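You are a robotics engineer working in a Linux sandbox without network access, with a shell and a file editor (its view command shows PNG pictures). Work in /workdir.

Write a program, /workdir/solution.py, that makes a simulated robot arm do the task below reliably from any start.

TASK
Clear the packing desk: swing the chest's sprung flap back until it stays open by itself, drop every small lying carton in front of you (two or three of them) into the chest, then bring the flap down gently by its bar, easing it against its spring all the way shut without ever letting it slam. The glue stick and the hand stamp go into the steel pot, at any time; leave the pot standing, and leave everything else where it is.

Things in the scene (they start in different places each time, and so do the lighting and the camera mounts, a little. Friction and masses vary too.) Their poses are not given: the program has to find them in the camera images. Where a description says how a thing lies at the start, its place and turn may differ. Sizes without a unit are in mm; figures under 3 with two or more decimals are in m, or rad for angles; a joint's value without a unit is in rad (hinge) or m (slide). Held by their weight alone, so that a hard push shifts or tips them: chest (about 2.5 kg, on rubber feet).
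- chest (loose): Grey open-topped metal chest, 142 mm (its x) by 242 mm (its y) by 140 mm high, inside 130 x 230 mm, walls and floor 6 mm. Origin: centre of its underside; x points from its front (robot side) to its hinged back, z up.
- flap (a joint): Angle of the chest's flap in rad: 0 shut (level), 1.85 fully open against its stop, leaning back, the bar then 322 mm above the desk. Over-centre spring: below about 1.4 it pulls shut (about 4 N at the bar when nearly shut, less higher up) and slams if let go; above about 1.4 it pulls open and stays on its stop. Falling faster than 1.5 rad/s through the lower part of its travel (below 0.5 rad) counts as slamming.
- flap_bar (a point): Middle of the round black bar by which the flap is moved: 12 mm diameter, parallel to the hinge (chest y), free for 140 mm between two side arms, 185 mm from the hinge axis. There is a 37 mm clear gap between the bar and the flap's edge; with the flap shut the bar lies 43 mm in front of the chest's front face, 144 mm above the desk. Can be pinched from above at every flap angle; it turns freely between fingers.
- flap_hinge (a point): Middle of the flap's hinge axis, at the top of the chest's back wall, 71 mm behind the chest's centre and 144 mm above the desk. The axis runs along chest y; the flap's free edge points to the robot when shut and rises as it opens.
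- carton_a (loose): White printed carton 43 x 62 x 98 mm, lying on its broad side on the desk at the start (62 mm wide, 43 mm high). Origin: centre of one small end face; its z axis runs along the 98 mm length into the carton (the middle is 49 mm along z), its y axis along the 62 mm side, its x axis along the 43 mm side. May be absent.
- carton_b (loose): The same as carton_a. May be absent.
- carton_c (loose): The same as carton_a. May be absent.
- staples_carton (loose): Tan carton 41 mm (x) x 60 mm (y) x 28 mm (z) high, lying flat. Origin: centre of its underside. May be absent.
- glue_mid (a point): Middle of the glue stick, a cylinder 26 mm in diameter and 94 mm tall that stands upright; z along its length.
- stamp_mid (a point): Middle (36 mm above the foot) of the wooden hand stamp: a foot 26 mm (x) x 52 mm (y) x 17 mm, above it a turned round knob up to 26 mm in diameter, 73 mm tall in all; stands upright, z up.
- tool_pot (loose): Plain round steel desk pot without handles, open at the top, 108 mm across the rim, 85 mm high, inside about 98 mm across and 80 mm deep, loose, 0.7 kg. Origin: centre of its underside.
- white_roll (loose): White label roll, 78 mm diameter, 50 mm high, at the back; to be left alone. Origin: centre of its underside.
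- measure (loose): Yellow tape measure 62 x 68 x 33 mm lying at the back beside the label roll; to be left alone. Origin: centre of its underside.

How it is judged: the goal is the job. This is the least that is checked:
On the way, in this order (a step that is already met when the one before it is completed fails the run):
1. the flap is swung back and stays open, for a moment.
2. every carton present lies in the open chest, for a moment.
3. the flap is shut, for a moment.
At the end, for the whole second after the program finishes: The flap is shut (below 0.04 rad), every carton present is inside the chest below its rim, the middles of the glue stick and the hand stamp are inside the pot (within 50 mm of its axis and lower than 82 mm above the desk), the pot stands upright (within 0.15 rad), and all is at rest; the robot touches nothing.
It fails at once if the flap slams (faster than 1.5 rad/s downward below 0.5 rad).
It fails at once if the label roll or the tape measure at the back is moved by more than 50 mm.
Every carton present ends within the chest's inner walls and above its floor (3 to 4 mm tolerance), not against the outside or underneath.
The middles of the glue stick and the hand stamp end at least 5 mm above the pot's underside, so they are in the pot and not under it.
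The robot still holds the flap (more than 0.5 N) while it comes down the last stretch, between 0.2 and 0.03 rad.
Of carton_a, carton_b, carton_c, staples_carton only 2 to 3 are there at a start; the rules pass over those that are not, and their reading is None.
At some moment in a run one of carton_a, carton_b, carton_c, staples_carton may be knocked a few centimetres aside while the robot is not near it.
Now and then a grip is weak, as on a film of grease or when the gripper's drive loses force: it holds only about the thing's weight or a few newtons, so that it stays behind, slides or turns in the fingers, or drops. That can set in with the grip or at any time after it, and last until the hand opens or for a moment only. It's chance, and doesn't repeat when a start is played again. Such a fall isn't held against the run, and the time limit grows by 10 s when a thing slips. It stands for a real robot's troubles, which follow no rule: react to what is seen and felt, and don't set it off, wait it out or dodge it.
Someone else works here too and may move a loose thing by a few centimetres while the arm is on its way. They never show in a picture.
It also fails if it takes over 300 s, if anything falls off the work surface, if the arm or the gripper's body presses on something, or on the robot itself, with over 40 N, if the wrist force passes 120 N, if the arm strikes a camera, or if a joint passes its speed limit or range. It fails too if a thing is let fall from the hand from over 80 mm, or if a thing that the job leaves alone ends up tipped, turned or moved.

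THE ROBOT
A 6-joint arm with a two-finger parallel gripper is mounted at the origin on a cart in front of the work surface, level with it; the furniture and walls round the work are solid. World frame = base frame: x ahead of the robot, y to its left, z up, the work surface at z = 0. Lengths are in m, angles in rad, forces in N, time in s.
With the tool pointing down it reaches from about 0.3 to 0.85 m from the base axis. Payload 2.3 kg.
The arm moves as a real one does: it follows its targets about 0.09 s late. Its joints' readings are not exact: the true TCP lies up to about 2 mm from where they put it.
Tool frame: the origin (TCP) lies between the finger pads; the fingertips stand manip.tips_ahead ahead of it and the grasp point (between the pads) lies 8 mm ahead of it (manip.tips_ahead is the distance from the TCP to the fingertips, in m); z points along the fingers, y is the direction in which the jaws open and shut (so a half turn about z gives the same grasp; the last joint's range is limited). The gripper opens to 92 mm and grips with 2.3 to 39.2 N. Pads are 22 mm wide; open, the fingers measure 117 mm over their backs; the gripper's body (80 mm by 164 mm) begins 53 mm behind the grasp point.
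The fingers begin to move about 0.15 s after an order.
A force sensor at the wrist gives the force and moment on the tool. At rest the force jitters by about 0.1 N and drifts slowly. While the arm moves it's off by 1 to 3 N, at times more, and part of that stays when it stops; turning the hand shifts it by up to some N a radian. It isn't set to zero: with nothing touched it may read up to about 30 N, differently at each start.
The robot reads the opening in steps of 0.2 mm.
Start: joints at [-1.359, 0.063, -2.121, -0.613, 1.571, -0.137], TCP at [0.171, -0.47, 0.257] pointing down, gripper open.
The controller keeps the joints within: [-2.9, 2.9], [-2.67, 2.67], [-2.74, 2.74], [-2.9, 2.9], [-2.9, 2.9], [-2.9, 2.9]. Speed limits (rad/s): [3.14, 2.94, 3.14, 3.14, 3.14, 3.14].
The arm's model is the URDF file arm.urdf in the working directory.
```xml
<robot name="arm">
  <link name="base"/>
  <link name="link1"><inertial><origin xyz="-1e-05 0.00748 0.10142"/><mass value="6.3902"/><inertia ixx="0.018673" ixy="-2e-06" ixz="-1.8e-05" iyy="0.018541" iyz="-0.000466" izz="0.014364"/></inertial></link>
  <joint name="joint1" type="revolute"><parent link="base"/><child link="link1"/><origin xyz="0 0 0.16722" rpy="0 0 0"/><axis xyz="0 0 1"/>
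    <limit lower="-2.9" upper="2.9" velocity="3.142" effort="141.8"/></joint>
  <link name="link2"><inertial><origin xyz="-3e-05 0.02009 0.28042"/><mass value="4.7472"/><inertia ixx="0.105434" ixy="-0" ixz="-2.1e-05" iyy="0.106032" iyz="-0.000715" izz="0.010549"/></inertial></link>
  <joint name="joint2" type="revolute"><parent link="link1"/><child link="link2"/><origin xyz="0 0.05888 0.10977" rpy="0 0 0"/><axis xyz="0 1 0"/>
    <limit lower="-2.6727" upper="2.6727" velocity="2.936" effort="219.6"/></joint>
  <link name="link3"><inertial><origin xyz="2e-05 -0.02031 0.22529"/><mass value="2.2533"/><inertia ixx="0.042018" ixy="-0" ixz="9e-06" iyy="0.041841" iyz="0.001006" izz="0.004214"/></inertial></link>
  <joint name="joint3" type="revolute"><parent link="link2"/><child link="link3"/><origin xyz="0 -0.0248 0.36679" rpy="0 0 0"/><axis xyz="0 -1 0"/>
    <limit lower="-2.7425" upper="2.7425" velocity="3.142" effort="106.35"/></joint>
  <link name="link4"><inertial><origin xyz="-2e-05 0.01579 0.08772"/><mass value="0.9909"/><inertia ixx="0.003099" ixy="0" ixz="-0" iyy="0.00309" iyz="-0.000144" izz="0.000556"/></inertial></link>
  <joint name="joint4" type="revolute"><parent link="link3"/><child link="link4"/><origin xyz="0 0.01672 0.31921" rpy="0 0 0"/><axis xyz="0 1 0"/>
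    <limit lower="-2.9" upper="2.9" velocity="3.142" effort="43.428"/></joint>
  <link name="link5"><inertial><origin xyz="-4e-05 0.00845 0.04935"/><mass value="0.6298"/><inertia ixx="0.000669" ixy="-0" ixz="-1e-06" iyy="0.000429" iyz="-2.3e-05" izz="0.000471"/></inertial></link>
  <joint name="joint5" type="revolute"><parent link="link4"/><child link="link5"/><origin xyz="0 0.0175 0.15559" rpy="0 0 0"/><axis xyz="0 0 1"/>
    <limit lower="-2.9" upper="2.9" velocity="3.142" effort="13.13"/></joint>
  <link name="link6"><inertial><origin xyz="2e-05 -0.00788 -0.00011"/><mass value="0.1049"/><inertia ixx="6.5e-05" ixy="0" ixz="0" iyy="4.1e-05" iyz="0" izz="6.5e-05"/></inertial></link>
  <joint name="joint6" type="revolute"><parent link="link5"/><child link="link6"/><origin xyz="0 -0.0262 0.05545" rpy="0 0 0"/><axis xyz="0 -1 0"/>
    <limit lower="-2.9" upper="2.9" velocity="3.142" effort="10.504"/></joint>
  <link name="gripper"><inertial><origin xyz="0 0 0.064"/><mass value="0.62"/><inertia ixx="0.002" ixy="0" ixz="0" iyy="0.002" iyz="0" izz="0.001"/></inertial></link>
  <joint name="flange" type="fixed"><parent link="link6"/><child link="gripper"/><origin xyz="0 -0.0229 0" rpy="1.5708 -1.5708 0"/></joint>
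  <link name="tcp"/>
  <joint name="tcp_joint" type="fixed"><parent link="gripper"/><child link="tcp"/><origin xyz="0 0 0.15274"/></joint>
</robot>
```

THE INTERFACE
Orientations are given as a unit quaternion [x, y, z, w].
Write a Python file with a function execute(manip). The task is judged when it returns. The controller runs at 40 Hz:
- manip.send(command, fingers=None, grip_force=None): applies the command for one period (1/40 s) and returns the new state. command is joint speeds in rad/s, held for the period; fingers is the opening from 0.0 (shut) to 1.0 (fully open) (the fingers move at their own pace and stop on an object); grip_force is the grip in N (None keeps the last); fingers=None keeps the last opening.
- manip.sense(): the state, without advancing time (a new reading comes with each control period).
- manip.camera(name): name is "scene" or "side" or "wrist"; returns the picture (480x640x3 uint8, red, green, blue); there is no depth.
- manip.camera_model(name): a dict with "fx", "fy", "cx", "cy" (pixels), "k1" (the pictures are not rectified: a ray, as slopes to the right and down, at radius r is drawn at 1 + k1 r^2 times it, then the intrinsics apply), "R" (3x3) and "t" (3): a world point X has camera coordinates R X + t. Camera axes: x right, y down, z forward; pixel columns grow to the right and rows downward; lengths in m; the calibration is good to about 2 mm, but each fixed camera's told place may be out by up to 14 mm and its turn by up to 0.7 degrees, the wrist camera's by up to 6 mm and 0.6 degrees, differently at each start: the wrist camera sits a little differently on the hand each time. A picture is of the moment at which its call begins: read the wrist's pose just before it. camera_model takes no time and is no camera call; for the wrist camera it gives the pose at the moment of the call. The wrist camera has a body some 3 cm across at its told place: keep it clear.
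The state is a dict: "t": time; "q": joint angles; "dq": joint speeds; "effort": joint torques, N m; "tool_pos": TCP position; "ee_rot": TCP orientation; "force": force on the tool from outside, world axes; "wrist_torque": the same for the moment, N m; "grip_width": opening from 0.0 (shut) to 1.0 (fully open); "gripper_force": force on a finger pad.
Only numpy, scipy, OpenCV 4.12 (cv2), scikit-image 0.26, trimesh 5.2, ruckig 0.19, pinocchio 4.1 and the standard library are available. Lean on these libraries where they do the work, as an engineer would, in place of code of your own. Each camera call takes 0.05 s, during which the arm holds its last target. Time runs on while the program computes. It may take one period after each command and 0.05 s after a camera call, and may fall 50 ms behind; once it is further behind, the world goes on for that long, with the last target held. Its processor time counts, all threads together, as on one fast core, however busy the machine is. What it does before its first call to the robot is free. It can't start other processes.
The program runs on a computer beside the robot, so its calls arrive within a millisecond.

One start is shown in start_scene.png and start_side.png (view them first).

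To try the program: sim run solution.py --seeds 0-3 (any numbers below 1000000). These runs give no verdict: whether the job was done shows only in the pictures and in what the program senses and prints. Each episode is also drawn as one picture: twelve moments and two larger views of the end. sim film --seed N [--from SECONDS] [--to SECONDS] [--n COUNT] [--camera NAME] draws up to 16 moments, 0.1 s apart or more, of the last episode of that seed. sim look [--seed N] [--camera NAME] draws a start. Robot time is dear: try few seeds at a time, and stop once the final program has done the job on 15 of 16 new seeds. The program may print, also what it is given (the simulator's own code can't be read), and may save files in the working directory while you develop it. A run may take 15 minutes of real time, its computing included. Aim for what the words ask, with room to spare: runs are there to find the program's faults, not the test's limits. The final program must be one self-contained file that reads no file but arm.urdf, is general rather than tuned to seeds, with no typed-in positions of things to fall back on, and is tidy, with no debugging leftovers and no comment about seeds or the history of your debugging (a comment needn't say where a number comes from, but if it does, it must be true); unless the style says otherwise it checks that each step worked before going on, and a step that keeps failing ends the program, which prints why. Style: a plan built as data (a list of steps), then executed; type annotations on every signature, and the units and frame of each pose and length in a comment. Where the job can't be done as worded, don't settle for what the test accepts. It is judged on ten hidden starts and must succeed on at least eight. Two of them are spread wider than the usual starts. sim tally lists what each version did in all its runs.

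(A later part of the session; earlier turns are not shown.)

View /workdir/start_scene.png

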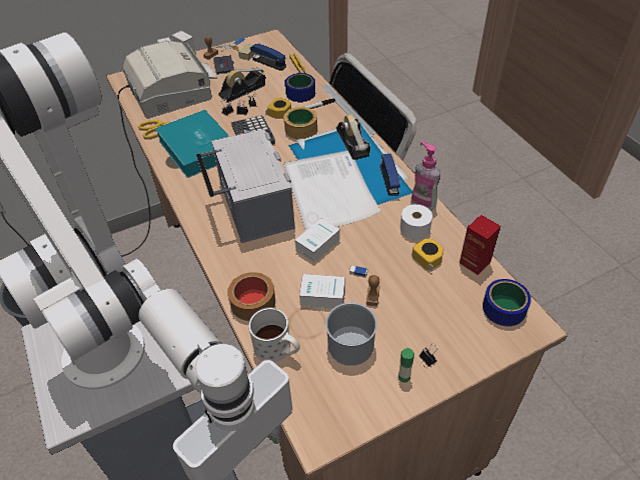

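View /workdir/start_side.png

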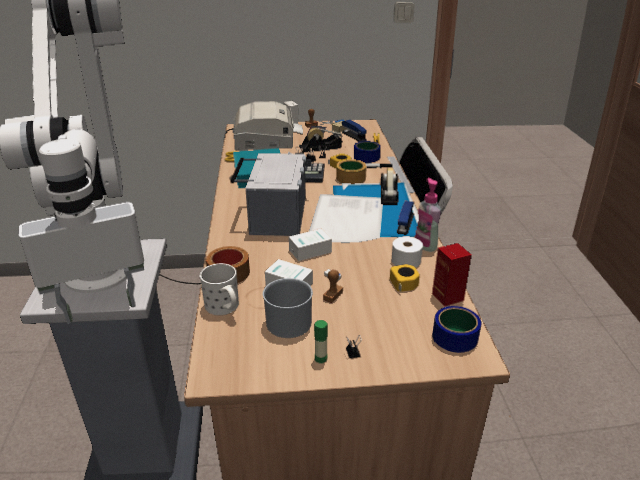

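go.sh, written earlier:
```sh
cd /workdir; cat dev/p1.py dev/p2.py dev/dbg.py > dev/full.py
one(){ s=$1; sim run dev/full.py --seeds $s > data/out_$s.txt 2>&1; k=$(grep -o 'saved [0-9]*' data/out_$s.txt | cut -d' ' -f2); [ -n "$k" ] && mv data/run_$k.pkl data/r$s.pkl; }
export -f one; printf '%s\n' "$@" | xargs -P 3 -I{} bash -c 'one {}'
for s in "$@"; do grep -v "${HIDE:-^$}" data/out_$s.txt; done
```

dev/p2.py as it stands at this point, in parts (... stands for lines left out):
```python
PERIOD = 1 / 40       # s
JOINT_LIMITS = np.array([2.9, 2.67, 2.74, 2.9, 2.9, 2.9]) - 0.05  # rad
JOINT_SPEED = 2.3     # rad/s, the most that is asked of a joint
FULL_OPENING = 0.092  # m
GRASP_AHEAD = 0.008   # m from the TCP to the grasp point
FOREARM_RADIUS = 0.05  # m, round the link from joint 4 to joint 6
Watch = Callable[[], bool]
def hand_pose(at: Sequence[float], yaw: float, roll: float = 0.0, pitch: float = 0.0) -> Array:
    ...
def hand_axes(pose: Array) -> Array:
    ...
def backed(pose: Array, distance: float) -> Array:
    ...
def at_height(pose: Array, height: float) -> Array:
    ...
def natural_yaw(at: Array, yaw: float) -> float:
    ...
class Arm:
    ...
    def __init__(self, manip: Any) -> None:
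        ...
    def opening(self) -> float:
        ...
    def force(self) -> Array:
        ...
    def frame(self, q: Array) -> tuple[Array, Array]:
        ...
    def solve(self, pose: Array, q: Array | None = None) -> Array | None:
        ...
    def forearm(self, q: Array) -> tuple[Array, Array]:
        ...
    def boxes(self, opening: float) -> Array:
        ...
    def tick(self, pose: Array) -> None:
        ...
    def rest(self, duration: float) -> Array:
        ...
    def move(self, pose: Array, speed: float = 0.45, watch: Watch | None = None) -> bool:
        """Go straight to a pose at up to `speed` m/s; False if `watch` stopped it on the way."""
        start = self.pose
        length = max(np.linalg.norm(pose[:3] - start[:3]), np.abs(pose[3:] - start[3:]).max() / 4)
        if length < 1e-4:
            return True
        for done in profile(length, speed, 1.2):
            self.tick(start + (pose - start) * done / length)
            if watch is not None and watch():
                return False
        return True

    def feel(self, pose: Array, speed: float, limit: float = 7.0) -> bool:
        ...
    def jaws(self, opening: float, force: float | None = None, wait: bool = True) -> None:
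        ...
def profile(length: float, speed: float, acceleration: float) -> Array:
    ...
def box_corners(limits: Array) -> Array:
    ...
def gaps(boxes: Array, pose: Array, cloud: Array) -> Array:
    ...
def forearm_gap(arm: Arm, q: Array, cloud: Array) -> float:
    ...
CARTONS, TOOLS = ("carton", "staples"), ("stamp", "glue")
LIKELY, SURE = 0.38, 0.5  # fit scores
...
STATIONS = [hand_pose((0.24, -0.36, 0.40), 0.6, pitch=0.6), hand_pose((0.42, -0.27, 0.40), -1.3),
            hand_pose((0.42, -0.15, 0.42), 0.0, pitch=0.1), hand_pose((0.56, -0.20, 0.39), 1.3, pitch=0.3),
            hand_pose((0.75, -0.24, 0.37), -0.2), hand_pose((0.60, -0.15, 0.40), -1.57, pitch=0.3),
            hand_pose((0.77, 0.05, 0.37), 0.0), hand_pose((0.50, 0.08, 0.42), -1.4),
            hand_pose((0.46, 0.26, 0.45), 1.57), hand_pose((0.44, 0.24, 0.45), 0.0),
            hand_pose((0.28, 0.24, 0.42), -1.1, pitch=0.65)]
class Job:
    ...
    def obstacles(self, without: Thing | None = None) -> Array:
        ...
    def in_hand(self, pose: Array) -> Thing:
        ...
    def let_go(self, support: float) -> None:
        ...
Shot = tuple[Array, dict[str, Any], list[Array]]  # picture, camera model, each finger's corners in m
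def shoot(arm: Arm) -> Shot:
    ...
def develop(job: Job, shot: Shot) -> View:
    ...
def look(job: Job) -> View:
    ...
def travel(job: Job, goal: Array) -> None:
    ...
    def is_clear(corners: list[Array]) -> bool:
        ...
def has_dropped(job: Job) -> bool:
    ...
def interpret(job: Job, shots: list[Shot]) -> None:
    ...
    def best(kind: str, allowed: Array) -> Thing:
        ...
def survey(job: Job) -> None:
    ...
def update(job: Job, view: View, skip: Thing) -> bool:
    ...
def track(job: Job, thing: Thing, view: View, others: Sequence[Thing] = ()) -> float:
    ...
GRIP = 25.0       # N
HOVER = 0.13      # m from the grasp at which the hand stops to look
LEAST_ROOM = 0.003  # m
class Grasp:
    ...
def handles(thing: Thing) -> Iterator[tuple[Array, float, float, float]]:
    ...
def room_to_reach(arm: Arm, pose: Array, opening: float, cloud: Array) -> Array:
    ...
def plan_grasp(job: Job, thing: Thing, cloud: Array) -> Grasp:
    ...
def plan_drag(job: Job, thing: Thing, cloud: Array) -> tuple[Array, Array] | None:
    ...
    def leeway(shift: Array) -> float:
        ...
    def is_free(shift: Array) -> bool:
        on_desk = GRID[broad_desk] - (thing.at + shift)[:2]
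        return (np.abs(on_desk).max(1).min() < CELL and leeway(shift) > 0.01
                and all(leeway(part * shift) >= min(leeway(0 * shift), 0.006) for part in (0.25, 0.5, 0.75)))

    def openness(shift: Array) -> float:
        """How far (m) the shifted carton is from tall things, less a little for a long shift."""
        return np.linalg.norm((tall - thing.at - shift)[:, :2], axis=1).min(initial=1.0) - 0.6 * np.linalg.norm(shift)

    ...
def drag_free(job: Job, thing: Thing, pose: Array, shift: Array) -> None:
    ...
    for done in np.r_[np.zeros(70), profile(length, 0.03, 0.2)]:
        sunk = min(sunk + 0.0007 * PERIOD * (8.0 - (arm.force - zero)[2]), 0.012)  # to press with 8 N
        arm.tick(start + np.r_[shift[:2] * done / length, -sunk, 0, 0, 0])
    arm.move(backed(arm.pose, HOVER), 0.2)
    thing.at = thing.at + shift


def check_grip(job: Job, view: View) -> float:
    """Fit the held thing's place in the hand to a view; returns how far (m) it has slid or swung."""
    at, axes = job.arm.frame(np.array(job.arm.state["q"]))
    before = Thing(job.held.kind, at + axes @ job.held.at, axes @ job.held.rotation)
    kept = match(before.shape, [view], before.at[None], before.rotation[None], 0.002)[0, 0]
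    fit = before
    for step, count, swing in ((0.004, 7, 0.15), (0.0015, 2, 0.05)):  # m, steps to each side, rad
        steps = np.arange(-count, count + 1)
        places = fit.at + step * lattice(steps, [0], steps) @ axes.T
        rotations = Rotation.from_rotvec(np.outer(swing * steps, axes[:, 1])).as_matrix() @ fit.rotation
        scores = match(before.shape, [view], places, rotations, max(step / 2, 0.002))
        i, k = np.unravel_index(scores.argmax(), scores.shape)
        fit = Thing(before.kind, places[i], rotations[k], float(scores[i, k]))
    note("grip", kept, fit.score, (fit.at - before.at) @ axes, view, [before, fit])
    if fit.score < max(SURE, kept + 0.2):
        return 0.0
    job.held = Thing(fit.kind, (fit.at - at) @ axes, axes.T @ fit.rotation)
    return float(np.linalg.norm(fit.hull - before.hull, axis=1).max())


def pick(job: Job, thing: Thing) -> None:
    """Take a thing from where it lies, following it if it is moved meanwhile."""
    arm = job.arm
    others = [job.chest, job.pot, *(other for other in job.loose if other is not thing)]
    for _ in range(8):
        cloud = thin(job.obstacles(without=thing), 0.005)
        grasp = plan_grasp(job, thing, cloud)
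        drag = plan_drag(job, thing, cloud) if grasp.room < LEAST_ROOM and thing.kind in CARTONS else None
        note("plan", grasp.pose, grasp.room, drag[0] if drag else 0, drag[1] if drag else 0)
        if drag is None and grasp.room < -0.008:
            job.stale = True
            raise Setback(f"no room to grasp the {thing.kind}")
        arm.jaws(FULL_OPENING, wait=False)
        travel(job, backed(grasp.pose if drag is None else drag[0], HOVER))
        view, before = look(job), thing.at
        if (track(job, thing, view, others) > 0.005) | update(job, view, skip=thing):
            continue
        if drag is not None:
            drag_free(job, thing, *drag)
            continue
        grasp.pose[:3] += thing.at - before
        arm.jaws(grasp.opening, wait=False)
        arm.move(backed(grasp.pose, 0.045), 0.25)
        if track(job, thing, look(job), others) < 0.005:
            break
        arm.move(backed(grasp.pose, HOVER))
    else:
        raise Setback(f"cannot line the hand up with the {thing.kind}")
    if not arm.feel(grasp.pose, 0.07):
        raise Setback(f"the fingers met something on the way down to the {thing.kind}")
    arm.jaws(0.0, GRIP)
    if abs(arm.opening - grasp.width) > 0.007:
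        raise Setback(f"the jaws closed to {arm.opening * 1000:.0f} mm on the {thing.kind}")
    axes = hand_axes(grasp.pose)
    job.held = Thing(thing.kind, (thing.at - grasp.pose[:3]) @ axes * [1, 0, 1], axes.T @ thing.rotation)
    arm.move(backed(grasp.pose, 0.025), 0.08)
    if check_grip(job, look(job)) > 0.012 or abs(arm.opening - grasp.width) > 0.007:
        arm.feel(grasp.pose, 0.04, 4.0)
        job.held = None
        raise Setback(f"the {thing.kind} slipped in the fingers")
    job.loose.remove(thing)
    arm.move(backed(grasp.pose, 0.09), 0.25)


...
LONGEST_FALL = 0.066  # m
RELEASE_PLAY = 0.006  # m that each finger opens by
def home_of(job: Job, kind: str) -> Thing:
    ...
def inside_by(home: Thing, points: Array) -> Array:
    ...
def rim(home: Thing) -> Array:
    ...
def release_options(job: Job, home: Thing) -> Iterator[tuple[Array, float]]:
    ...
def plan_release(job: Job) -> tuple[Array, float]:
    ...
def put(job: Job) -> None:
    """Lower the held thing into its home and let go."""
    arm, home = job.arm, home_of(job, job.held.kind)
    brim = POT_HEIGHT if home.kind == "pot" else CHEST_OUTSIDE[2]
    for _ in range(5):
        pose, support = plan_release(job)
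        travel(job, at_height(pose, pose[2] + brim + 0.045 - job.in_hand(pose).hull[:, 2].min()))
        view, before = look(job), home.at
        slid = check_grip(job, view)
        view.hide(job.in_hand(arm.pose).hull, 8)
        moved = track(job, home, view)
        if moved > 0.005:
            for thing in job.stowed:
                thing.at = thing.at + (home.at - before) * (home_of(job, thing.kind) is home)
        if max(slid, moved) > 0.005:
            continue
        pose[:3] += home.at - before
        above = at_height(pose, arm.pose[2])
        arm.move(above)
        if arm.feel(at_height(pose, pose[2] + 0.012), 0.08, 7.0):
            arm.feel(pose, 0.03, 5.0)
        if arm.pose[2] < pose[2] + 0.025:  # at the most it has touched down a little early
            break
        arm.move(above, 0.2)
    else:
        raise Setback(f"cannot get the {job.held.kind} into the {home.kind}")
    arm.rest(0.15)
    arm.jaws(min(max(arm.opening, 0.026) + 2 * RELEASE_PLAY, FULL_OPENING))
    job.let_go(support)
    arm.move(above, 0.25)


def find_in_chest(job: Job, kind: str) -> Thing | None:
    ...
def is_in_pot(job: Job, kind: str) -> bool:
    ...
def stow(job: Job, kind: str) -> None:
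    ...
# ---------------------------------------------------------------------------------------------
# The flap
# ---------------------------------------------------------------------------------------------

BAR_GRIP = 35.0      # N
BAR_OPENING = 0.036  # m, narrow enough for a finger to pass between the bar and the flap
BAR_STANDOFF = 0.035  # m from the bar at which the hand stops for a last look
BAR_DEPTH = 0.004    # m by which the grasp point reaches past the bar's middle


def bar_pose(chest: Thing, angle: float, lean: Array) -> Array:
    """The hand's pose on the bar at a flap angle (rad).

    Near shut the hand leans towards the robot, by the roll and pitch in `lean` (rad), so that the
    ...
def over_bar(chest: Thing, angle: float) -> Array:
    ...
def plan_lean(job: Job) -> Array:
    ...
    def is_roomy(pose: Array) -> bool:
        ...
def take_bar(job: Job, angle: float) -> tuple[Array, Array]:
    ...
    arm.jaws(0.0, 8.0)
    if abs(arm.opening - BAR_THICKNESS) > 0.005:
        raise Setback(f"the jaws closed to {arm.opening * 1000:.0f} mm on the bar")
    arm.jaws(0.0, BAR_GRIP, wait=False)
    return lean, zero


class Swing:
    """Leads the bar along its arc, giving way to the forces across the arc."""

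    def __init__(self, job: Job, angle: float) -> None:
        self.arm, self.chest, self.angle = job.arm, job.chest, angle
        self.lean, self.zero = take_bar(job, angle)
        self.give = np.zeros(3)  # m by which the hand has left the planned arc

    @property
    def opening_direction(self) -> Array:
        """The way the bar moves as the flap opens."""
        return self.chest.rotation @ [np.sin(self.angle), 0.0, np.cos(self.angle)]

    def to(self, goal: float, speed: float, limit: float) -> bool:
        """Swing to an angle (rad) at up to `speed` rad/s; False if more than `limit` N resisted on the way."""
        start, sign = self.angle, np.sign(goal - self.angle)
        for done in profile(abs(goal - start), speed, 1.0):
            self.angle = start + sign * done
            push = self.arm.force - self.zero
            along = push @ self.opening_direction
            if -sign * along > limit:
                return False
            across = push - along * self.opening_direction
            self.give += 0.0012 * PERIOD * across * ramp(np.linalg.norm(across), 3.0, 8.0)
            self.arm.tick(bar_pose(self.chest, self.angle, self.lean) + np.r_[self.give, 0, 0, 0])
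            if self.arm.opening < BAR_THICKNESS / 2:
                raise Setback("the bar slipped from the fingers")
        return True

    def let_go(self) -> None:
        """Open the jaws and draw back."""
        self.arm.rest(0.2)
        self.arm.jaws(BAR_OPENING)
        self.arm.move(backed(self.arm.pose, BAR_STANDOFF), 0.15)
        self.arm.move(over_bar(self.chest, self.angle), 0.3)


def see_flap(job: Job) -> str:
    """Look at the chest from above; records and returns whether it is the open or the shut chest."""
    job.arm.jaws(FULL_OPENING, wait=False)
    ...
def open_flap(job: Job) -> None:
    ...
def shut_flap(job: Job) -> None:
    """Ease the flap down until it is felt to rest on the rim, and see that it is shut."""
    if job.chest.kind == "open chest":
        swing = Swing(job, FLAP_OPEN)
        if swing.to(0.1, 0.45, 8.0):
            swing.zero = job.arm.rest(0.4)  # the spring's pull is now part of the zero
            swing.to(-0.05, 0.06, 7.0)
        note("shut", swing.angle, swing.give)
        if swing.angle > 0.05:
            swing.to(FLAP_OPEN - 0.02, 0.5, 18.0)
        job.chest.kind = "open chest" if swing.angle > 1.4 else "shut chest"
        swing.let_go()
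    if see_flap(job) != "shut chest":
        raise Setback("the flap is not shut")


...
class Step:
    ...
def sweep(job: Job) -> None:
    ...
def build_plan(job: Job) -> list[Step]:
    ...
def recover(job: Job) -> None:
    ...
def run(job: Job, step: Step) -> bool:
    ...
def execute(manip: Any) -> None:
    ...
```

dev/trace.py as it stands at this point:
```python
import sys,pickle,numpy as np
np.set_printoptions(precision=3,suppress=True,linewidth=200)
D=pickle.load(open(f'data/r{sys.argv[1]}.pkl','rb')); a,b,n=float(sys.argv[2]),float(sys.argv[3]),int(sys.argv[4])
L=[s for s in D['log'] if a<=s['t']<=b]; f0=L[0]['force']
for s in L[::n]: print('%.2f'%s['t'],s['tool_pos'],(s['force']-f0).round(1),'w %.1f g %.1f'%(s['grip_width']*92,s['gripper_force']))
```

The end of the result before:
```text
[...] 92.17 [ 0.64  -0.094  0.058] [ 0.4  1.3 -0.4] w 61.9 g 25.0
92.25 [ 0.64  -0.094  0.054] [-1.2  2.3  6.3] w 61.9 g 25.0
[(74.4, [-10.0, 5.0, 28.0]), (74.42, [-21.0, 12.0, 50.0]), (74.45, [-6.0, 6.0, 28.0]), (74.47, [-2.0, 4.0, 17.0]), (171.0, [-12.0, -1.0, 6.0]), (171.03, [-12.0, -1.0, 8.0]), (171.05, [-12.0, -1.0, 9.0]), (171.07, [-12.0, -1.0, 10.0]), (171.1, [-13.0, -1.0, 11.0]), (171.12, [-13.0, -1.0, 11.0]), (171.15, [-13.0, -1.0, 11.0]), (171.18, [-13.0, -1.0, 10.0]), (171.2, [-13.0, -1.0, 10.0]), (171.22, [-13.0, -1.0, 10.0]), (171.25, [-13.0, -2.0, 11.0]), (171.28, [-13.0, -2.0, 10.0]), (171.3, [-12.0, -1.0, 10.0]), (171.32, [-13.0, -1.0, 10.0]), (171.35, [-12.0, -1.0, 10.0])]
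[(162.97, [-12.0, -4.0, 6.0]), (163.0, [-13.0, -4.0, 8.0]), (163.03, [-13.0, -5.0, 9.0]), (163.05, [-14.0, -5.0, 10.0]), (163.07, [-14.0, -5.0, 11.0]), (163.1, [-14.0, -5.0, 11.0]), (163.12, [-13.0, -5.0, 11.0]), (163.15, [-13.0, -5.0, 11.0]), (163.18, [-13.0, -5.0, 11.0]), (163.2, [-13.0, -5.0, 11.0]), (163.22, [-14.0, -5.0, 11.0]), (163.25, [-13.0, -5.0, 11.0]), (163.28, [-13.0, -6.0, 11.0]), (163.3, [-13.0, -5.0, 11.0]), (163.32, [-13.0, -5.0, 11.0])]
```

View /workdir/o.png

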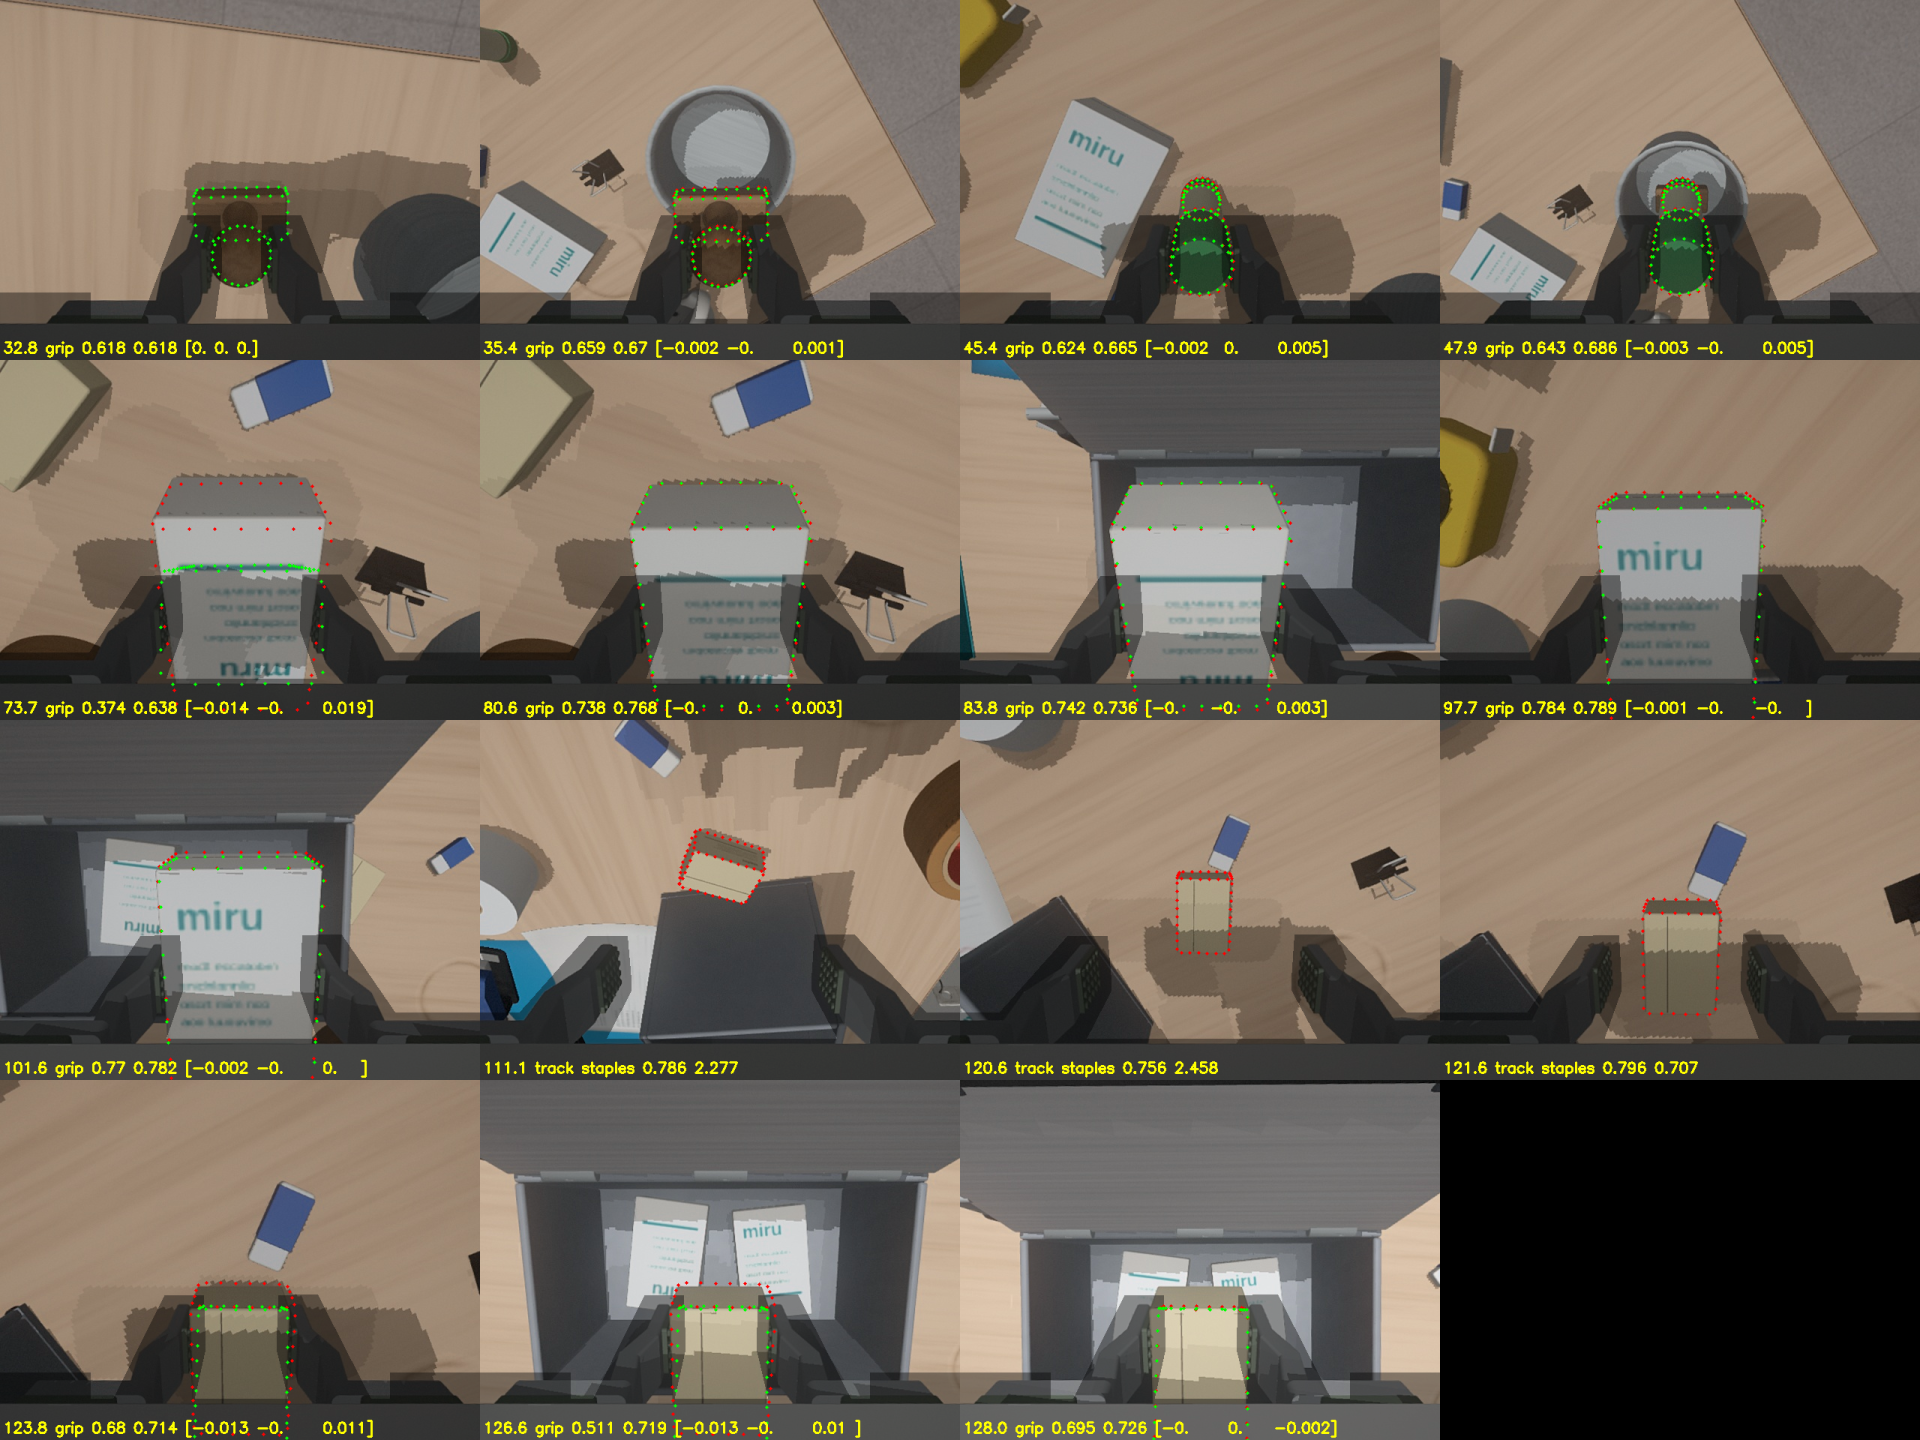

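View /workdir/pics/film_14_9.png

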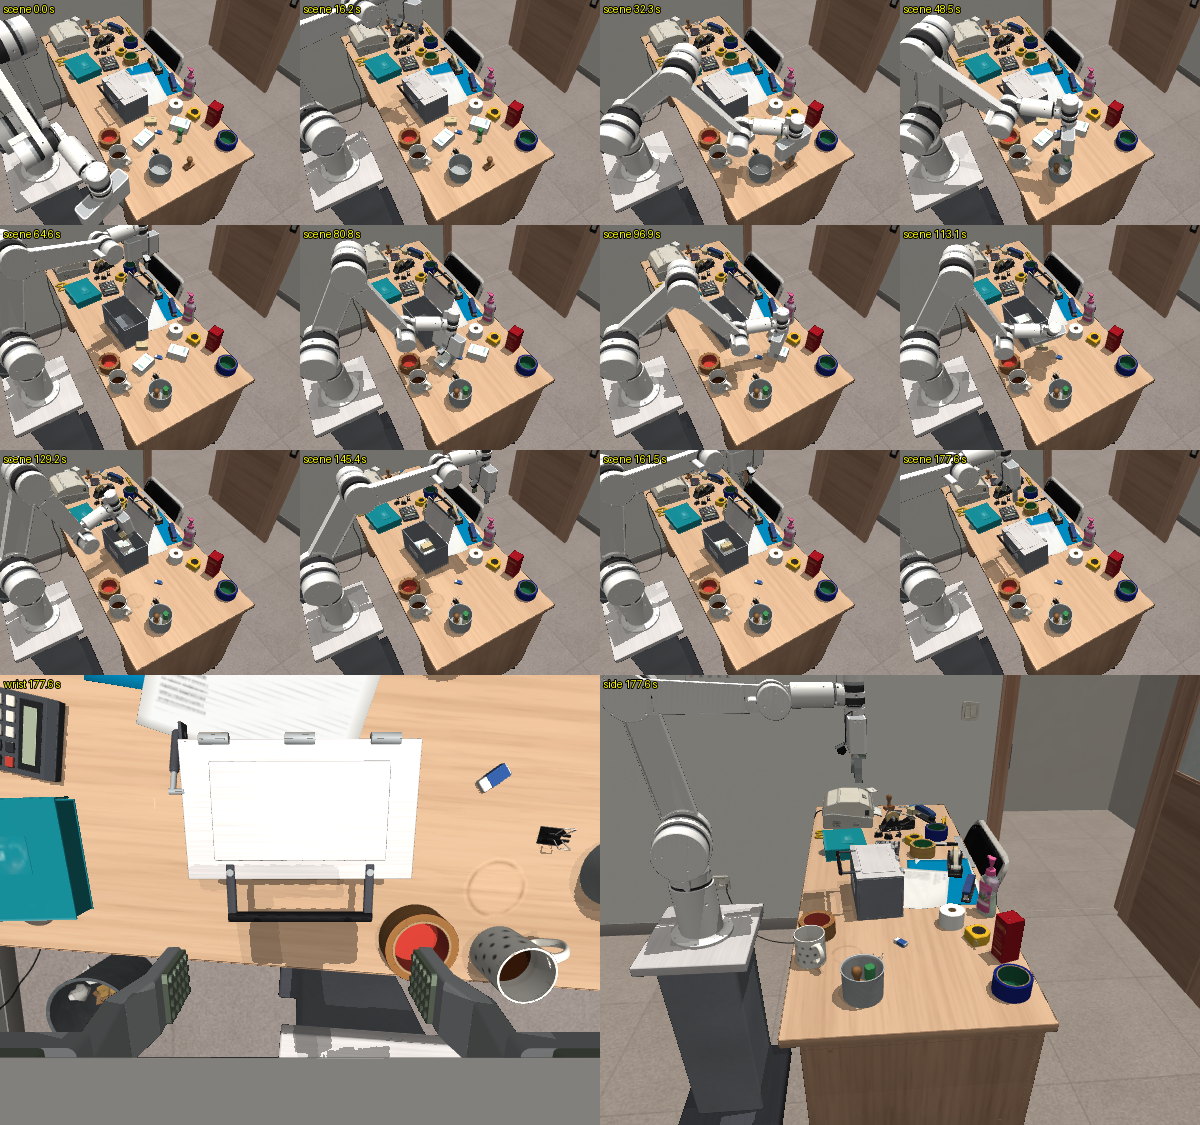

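```bash
cd /workdir; cat > dev/dips.py <<'E'
import pickle,numpy as np,sys
for n in sys.argv[1:]:
    L=pickle.load(open(f'data/r{n}.pkl','rb'))['log']; g=np.array([s['gripper_force'] for s in L]); w=np.array([s['grip_width'] for s in L])*92
    for i in range(3,len(L)-8):
        if g[i-3:i].min()>20 and g[i]<.8*g[i-1] and w[i+7]-w[i-1]<5: print(n,'t %.2f'%L[i]['t'],L[i]['tool_pos'].round(3),g[i-1:i+14].round(0),w[i-1:i+14:2].round(1))
E
python3 dev/dips.py 9 16; cat > dev/t5.py <<'E'
import sys,pickle
exec(open('dev/p1.py').read())
np.set_printoptions(precision=3,suppress=True)
for n in sys.argv[1:]:
  D=pickle.load(open(f'data/r{n}.pkl','rb')); light=Light(**D['desk']); L=D['log']; T=np.array([s['t'] for s in L])
  for txt,d,things in D['views']:
    if 'grip' not in txt: continue
    v=View.__new__(View); v.__dict__.update(d); v.image=cv2.imdecode(v.image,1); v.clear=cv2.imdecode(v.clear,0); v._edge_fields={}; v.classify(light)
    st=L[np.abs(T-float(txt.split()[0])+.05).argmin()]; axes=Rotation.from_quat(st['ee_rot']).as_matrix(); at=st['tool_pos']+.008*axes[:,2]
    b=Thing(*things[0]); slides=np.arange(-.002,.03,.002); sw=np.arange(-.9,.91,.05); S=np.zeros((len(slides),len(sw)))
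    for k,a in enumerate(sw):
        R=Rotation.from_rotvec(a*axes[:,1]).as_matrix()
        S[:,k]=match(b.shape,[v],at+R@(b.at-at)-np.outer(slides,[0,0,1]),(R@b.rotation)[None],.002)[:,0]
    P=S-4*np.abs(slides)[:,None]-.2*np.abs(sw)
    i,k=np.unravel_index(S.argmax(),S.shape); j,l=np.unravel_index(P.argmax(),S.shape)
    print(n,txt[:22],b.kind,'kept %.2f best %.2f at %.3f %.2f | prior %.2f at %.3f %.2f'%(S[1,18],S[i,k],slides[i],sw[k],S[j,l],slides[j],sw[l]))
E
OMP_NUM_THREADS=1 python3 dev/t5.py 9 16
```

```text
9 t 73.35 [ 0.489 -0.111  0.063] [25. 14.  6.  4.  3.  3. 25. 25. 25. 25. 25. 25. 25. 25. 25.] [61.9 62.  62.  61.9 61.9 61.9 61.9 61.9]
16 t 91.40 [ 0.642 -0.094  0.062] [25. 14.  8.  7. 25. 25. 25. 25. 25. 25. 25. 25. 25. 25. 25.] [61.9 62.  61.9 61.9 61.9 61.9 61.9 61.9]
9 32.8 grip 0.618 0.618  stamp kept 0.68 best 0.68 at 0.000 0.00 | prior 0.68 at 0.000 0.00
9 35.4 grip 0.659 0.67 [ stamp kept 0.66 best 0.70 at -0.002 0.00 | prior 0.70 at -0.002 0.00
9 45.4 grip 0.624 0.665  glue kept 0.67 best 0.67 at 0.000 0.00 | prior 0.67 at 0.000 0.00
9 47.9 grip 0.643 0.686  glue kept 0.63 best 0.63 at 0.000 0.00 | prior 0.63 at 0.000 0.00
9 73.7 grip 0.374 0.638  carton kept 0.17 best 0.79 at 0.010 0.00 | prior 0.78 at 0.008 0.00
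9 80.6 grip 0.738 0.768  carton kept 0.75 best 0.77 at 0.002 0.00 | prior 0.77 at 0.002 0.00
9 83.8 grip 0.742 0.736  carton kept 0.75 best 0.79 at 0.002 0.00 | prior 0.79 at 0.002 0.00
9 97.7 grip 0.784 0.789  carton kept 0.79 best 0.81 at 0.000 -0.10 | prior 0.80 at 0.000 -0.05
9 101.6 grip 0.77 0.782  carton kept 0.78 best 0.79 at 0.004 0.00 | prior 0.78 at 0.000 0.00
9 123.8 grip 0.68 0.714  staples kept 0.63 best 0.67 at -0.002 -0.05 | prior 0.66 at -0.002 0.00
9 126.6 grip 0.511 0.719 staples kept 0.42 best 0.61 at 0.002 -0.25 | prior 0.61 at 0.000 -0.25
9 128.0 grip 0.695 0.726 staples kept 0.71 best 0.75 at 0.004 -0.05 | prior 0.75 at 0.004 -0.05
16 34.9 grip 0.643 0.646  stamp kept 0.70 best 0.70 at 0.000 -0.05 | prior 0.70 at 0.000 0.00
16 37.6 grip 0.677 0.709  stamp kept 0.77 best 0.77 at 0.000 0.00 | prior 0.77 at 0.000 0.00
16 47.6 grip 0.628 0.667  glue kept 0.65 best 0.66 at 0.000 -0.05 | prior 0.66 at 0.000 -0.05
16 49.8 grip 0.604 0.653  glue kept 0.64 best 0.64 at 0.000 0.00 | prior 0.64 at 0.000 0.00
16 74.7 grip 0.674 0.806  carton kept 0.75 best 0.76 at 0.004 0.05 | prior 0.75 at 0.000 0.00
16 78.5 grip 0.75 0.823 [ carton kept 0.78 best 0.78 at 0.000 0.00 | prior 0.78 at 0.000 0.00
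16 91.7 grip 0.602 0.828  carton kept 0.62 best 0.83 at 0.006 -0.20 | prior 0.83 at 0.004 -0.15
16 98.0 grip 0.823 0.835  carton kept 0.84 best 0.85 at 0.004 0.00 | prior 0.84 at 0.000 0.00
16 101.9 grip 0.778 0.824 carton kept 0.81 best 0.83 at 0.004 0.00 | prior 0.82 at 0.002 0.00
16 115.5 grip 0.757 0.804 staples kept 0.82 best 0.82 at 0.000 0.00 | prior 0.82 at 0.000 0.00
16 119.9 grip 0.723 0.791 staples kept 0.79 best 0.79 at 0.000 0.00 | prior 0.79 at 0.000 0.00
```

```bash
cd /workdir; cat > dev/ed.py <<'E'
class Ed:
    def __init__(s,f): s.f=f; s.s=open(f).read()
    def rep(s,a,b):
        assert a in s.s,a
        s.s=s.s.replace(a,b)
    def between(s,a,b,new):
        i=s.s.index(a); j=s.s.index(b,i); s.s=s.s[:i]+new+s.s[j:]
    def save(s): open(s.f,'w').write(s.s)
E
python3 - <<'E'
import sys; sys.path.insert(0,'dev')
from ed import Ed
e=Ed('dev/p2.py')
e.between('def check_grip','def pick(','''def check_grip(job: Job, view: View) -> tuple[float, float]:
    """See how the held thing sits, and note it; returns how far it has slid down (m) and swung (rad)."""
    at, axes = job.arm.frame(np.array(job.arm.state["q"]))
    kind, offset, rotation = job.held.kind, axes @ job.held.at, axes @ job.held.rotation
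    slides, swings = 0.002 * np.arange(16), 0.05 * np.arange(-18, 19)
    turns = Rotation.from_rotvec(np.outer(swings, axes[:, 1])).as_matrix()
    scores = np.hstack([match(SHAPES[kind], [view], at + swung @ offset - np.outer(slides, [0, 0, 1]),
                              (swung @ rotation)[None], 0.002) for swung in turns])
    scores -= 4 * slides[:, None] + 0.2 * np.abs(swings)  # small slips are the likelier
    i, k = np.unravel_index(scores.argmax(), scores.shape)
    note("grip", scores[0, 18], scores[i, k], slides[i], swings[k], view, [Thing(kind, at + offset, rotation), Thing(kind, at + turns[k] @ offset - [0, 0, slides[i]], turns[k] @ rotation)])
    if scores[i, k] < max(LIKELY, scores[0, len(swings) // 2] + 0.15):
        return 0.0, 0.0
    job.held = Thing(kind, (turns[k] @ offset - [0, 0, slides[i]]) @ axes, axes.T @ turns[k] @ rotation)
    return float(slides[i]), float(abs(swings[k]))


''')
e.between('    if check_grip(job, look(job)) > 0.012','        job.held = None','''    slide, swing = check_grip(job, look(job))
    if slide > 0.005 or swing > 0.3 or arm.state["gripper_force"] < GRIP / 2 or abs(arm.opening - grasp.width) > 0.007:
        arm.feel(grasp.pose, 0.015, 4.0)
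''')
e.rep('''        slid = check_grip(job, view)
''','''        slipped = any(check_grip(job, view))
''')
e.rep("if max(slid, moved) > 0.005:","if slipped or moved > 0.005:")
e.rep("arm.feel(pose, 0.03, 5.0)","arm.feel(pose, 0.02, 5.0)")
e.rep("for done in profile(length, speed, 1.2):","for done in profile(length, speed, min(1.2, 4.5 * speed)):")
e.rep("leeway(shift) > 0.01\n","leeway(shift) > 0.012\n")
e.rep('''        """How far (m) the shifted carton is from tall things, less a little for a long shift."""
        return np.linalg.norm((tall - thing.at - shift)[:, :2], axis=1).min(initial=1.0) - 0.6 * np.linalg.norm(shift)
''','''        """How much room (m) a shift gives, above all from tall things, less a little for its length."""
        from_tall = np.linalg.norm((tall - thing.at - shift)[:, :2], axis=1).min(initial=1.0)
        return from_tall + min(leeway(shift), 0.025) - 0.6 * np.linalg.norm(shift)
''')
e.rep("BAR_DEPTH = 0.004 ","BAR_DEPTH = 0.007 ")
e.between('class Swing:','    def let_go(self) -> None:\n        """Open the jaws','''class Swing:
    """Leads the bar along its arc, giving way to the forces across the arc."""

    def __init__(self, job: Job, angle: float) -> None:
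        self.arm, self.chest, self.angle = job.arm, job.chest, angle
        self.lean, self.zero = take_bar(job, angle)
        self.pinch = self.arm.opening  # m
        self.give = np.zeros(3)        # m by which the hand has left the planned arc

    def load(self) -> tuple[float, Array]:
        """The bar's push on the hand in N: along the arc (positive towards open), and across it."""
        opening = self.chest.rotation @ [np.sin(self.angle), 0.0, np.cos(self.angle)]
        push = self.arm.force - self.zero
        return float(push @ opening), push - (push @ opening) * opening

    def to(self, goal: float, speed: float, limit: float) -> bool:
        """Swing to an angle (rad) at up to `speed` rad/s; False if more than `limit` N resisted on the way."""
        start, sign = self.angle, np.sign(goal - self.angle)
        for done in profile(abs(goal - start), speed, 0.6):
            along, across = self.load()
            if -sign * along > limit:
                return False
            self.angle = start + sign * done
            self.give += 0.0008 * PERIOD * across * ramp(np.linalg.norm(across), 3.0, 8.0)
            pose = bar_pose(self.chest, self.angle, self.lean)
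            # Should the spring prise the jaws apart, the hand follows so that the loaded finger stays put.
            gape = max(self.arm.opening - self.pinch, 0.0) / 2 * ramp(self.angle, 1.4, 1.0)
            pose[:3] += self.give + gape * hand_axes(pose)[:, 1]
            self.arm.tick(pose)
            if self.arm.opening < BAR_THICKNESS / 2:
                raise Setback("the bar slipped from the fingers")
        return True

''')
e.rep('''            swing.zero = job.arm.rest(0.4)  # the spring's pull is now part of the zero
            swing.to(-0.05, 0.06, 7.0)
''','''            job.arm.rest(0.3)
            swing.to(-0.05, 0.06, swing.load()[0] + 7.0)  # the rim takes the spring's pull, then pushes back
''')
e.save()
E
cat > dev/weak.py <<'E'

_tick=Arm.tick
def run_flap(manip):
    job=Job(Arm(manip)); DBG['job']=job
    run(job,Step('survey',survey))
    _to=Swing.to
    def to(self,*a):
        self.arm.jaws(0.0,2.3,wait=False); return _to(self,*a)
    Swing.to=to
    run(job,Step('open',open_flap,1)); run(job,Step('shut',shut_flap,1))
_execute=run_flap
E
sed -i 's#dev/dbg.py > dev/full.py#dev/dbg.py $EXTRA > dev/full.py#' dev/go.sh; EXTRA=dev/weak.py bash dev/go.sh 12; python3 - <<'E'
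import pickle,numpy as np
L=pickle.load(open('/workdir/data/r12.pkl','rb'))['log']; f0=L[900]['force']
for s in L[::10]:
    if s['gripper_force']>0: print('%.2f'%s['t'],s['tool_pos'].round(3),(s['force']-f0).round(1),'w %.1f g %.1f'%(s['grip_width']*92,s['gripper_force']))
E
```

```text
seed 12: ran (61.43 s, 6.17 s of it while the program computed)
  peaks (forces smoothed over 0.04 s; joint_speed as a share of its limit): {'wrist_N': 6.55, 'joint_speed': 0.71}; upsets: ['carton_b knocked at 16.7 s']
  printed:
       survey 9.5s [('shut chest', [0.5, 0.208, 0.0], -0.09, 0.62), ('pot', [0.379, -0.374, 0.0], 0.0, 0.78), ('carton', [0.553, -0.111, 0.022], 1.35, 0.79), ('staples', [0.643, 0.012, 0.014], 2.59, 0.75), ('glue', [0.581, -0.409, 0.047], 0.0, 0.74), ('stamp', [0.635, -0.266, 0.037], 3.14, 0.64), ('carton', [0.472, -0.021, 0.022], 0.58, 0.46)]
     20.6 s  survey: done
       [30.2] track shut chest 0.606 1.358
       [30.2] lean [-0.8 -0.3]
       [31.7] track shut chest 0.525 2.198
       [42.5] flap [0.763 0.483]
     42.5 s  open: done
       [44.6] track open chest 0.671 0.658
       [44.6] lean [-0.8 -0.3]
       [45.6] track open chest 0.716 0.539
       [54.6] shut -0.004 [-0. -0. -0.]
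       [59.9] flap [0.271 0.662]
     59.9 s  shut: done
    saved 365455
seed 12 drawn, picture: /workdir/pics/film_15_12.png
1 run
33.62 [0.388 0.22  0.145] [ 3.4 -0.5 -0.4] w 11.8 g 8.0
33.87 [0.388 0.22  0.145] [ 1.2 -1.6 -2.6] w 12.0 g 2.3
34.12 [0.388 0.22  0.147] [ 2.5 -1.1 -4.2] w 12.0 g 2.3
34.37 [0.388 0.22  0.157] [-1.2 -2.1 -3.7] w 12.0 g 2.3
34.62 [0.39  0.22  0.173] [-2.8 -1.8 -3.3] w 13.1 g 2.3
34.87 [0.395 0.219 0.196] [-2.7 -0.  -3.8] w 17.5 g 2.3
35.12 [0.404 0.218 0.219] [-3.6 -0.7 -2.8] w 23.5 g 2.3
35.37 [0.416 0.217 0.242] [-6.1 -0.9 -1.6] w 25.4 g 2.3
35.62 [0.429 0.215 0.262] [-6.1 -0.  -0.3] w 25.6 g 2.3
35.87 [0.44  0.214 0.277] [ 1.8  1.7 -5. ] w 12.0 g 2.3
36.12 [0.456 0.213 0.291] [-1.5 -1.6 -1.9] w 12.0 g 2.3
36.37 [0.475 0.211 0.305] [-2.3 -0.2  0.1] w 12.0 g 2.3
36.62 [0.495 0.209 0.316] [-0.4 -0.9 -1.5] w 12.0 g 2.3
36.87 [0.516 0.207 0.324] [-1.4 -0.8  0.1] w 12.0 g 2.3
37.12 [0.539 0.205 0.33 ] [0.2 0.9 0.2] w 12.0 g 2.3
37.37 [0.563 0.202 0.333] [ 1.8 -0.6 -3.3] w 12.0 g 2.3
37.62 [0.585 0.2   0.332] [ 0.1 -1.2  1.9] w 12.0 g 2.3
37.87 [0.604 0.199 0.329] [ 1.3 -1.6  4.3] w 12.0 g 2.3
38.12 [0.615 0.198 0.326] [ 2.3 -0.1  3.7] w 12.0 g 2.3
38.37 [0.619 0.197 0.325] [2.5 0.1 3.2] w 12.0 g 2.3
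38.62 [0.619 0.197 0.325] [ 2.5 -0.2  3.2] w 12.0 g 2.3
47.59 [0.622 0.196 0.323] [ 1.9 -0.2 -0.5] w 11.1 g 35.0
47.84 [0.622 0.196 0.323] [ 0.3 -0.6 -4.5] w 12.0 g 2.3
48.09 [0.616 0.197 0.325] [ 1.8  1.5 -1.6] w 12.0 g 2.3
48.34 [0.604 0.198 0.328] [ 1.5  0.2 -2.3] w 12.0 g 2.3
48.59 [0.585 0.2   0.331] [ 1.9  0.6 -0. ] w 12.0 g 2.3
48.84 [0.564 0.202 0.331] [0.8 0.1 1.8] w 12.0 g 2.3
49.09 [0.544 0.204 0.329] [0.1 1.1 0.3] w 12.0 g 2.3
49.34 [0.523 0.206 0.324] [ 0.6 -0.1  0. ] w 12.0 g 2.3
49.59 [0.503 0.208 0.317] [-1.4  0.3 -0.5] w 12.0 g 2.3
49.84 [0.484 0.209 0.308] [-0.7  1.2 -2.3] w 12.0 g 2.3
50.09 [0.466 0.211 0.297] [ 0.5  0.8 -4.9] w 12.0 g 2.3
50.34 [0.45  0.213 0.285] [ 2.1  0.  -3.9] w 12.0 g 2.3
50.59 [0.435 0.214 0.27 ] [ 1.6  1.  -1.3] w 12.0 g 2.3
50.84 [0.422 0.215 0.254] [ 1.9  0.8 -2.3] w 12.0 g 2.3
51.09 [0.411 0.216 0.237] [-0.3 -0.6 -3.7] w 12.0 g 2.3
51.34 [0.401 0.217 0.218] [-0.5 -0.  -2.8] w 12.0 g 2.3
51.59 [0.394 0.218 0.196] [-2.1 -0.  -2.7] w 12.0 g 2.3
51.84 [0.389 0.218 0.179] [ 2.4  0.9 -4.6] w 12.0 g 2.3
52.09 [0.388 0.218 0.168] [-3.1  1.2 -3.1] w 12.0 g 2.3
52.34 [0.388 0.218 0.164] [-3.  -1.1 -3.5] w 13.1 g 2.3
52.59 [0.388 0.219 0.164] [-3.2 -3.5 -3.4] w 13.8 g 2.3
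52.84 [0.388 0.219 0.164] [-3.1 -3.6 -3.5] w 14.1 g 2.3
53.09 [0.388 0.218 0.163] [-2.9 -2.5 -3.8] w 15.0 g 2.3
53.34 [0.388 0.218 0.16 ] [-3.2 -0.2 -3.3] w 14.8 g 2.3
53.59 [0.388 0.218 0.157] [-2.3  2.  -3.4] w 14.8 g 2.3
53.84 [0.388 0.218 0.154] [-1.8  4.4 -3.2] w 14.5 g 2.3
54.09 [0.387 0.218 0.151] [-2.5  2.8 -3.9] w 12.8 g 2.3
54.34 [0.387 0.218 0.148] [ 2.2  1.6 -4.3] w 12.0 g 2.3
54.59 [0.387 0.218 0.146] [-1.4  0.7  4.5] w 12.0 g 2.3
54.84 [0.387 0.218 0.146] [ 0.1 -0.   6.1] w 12.1 g 2.3
```

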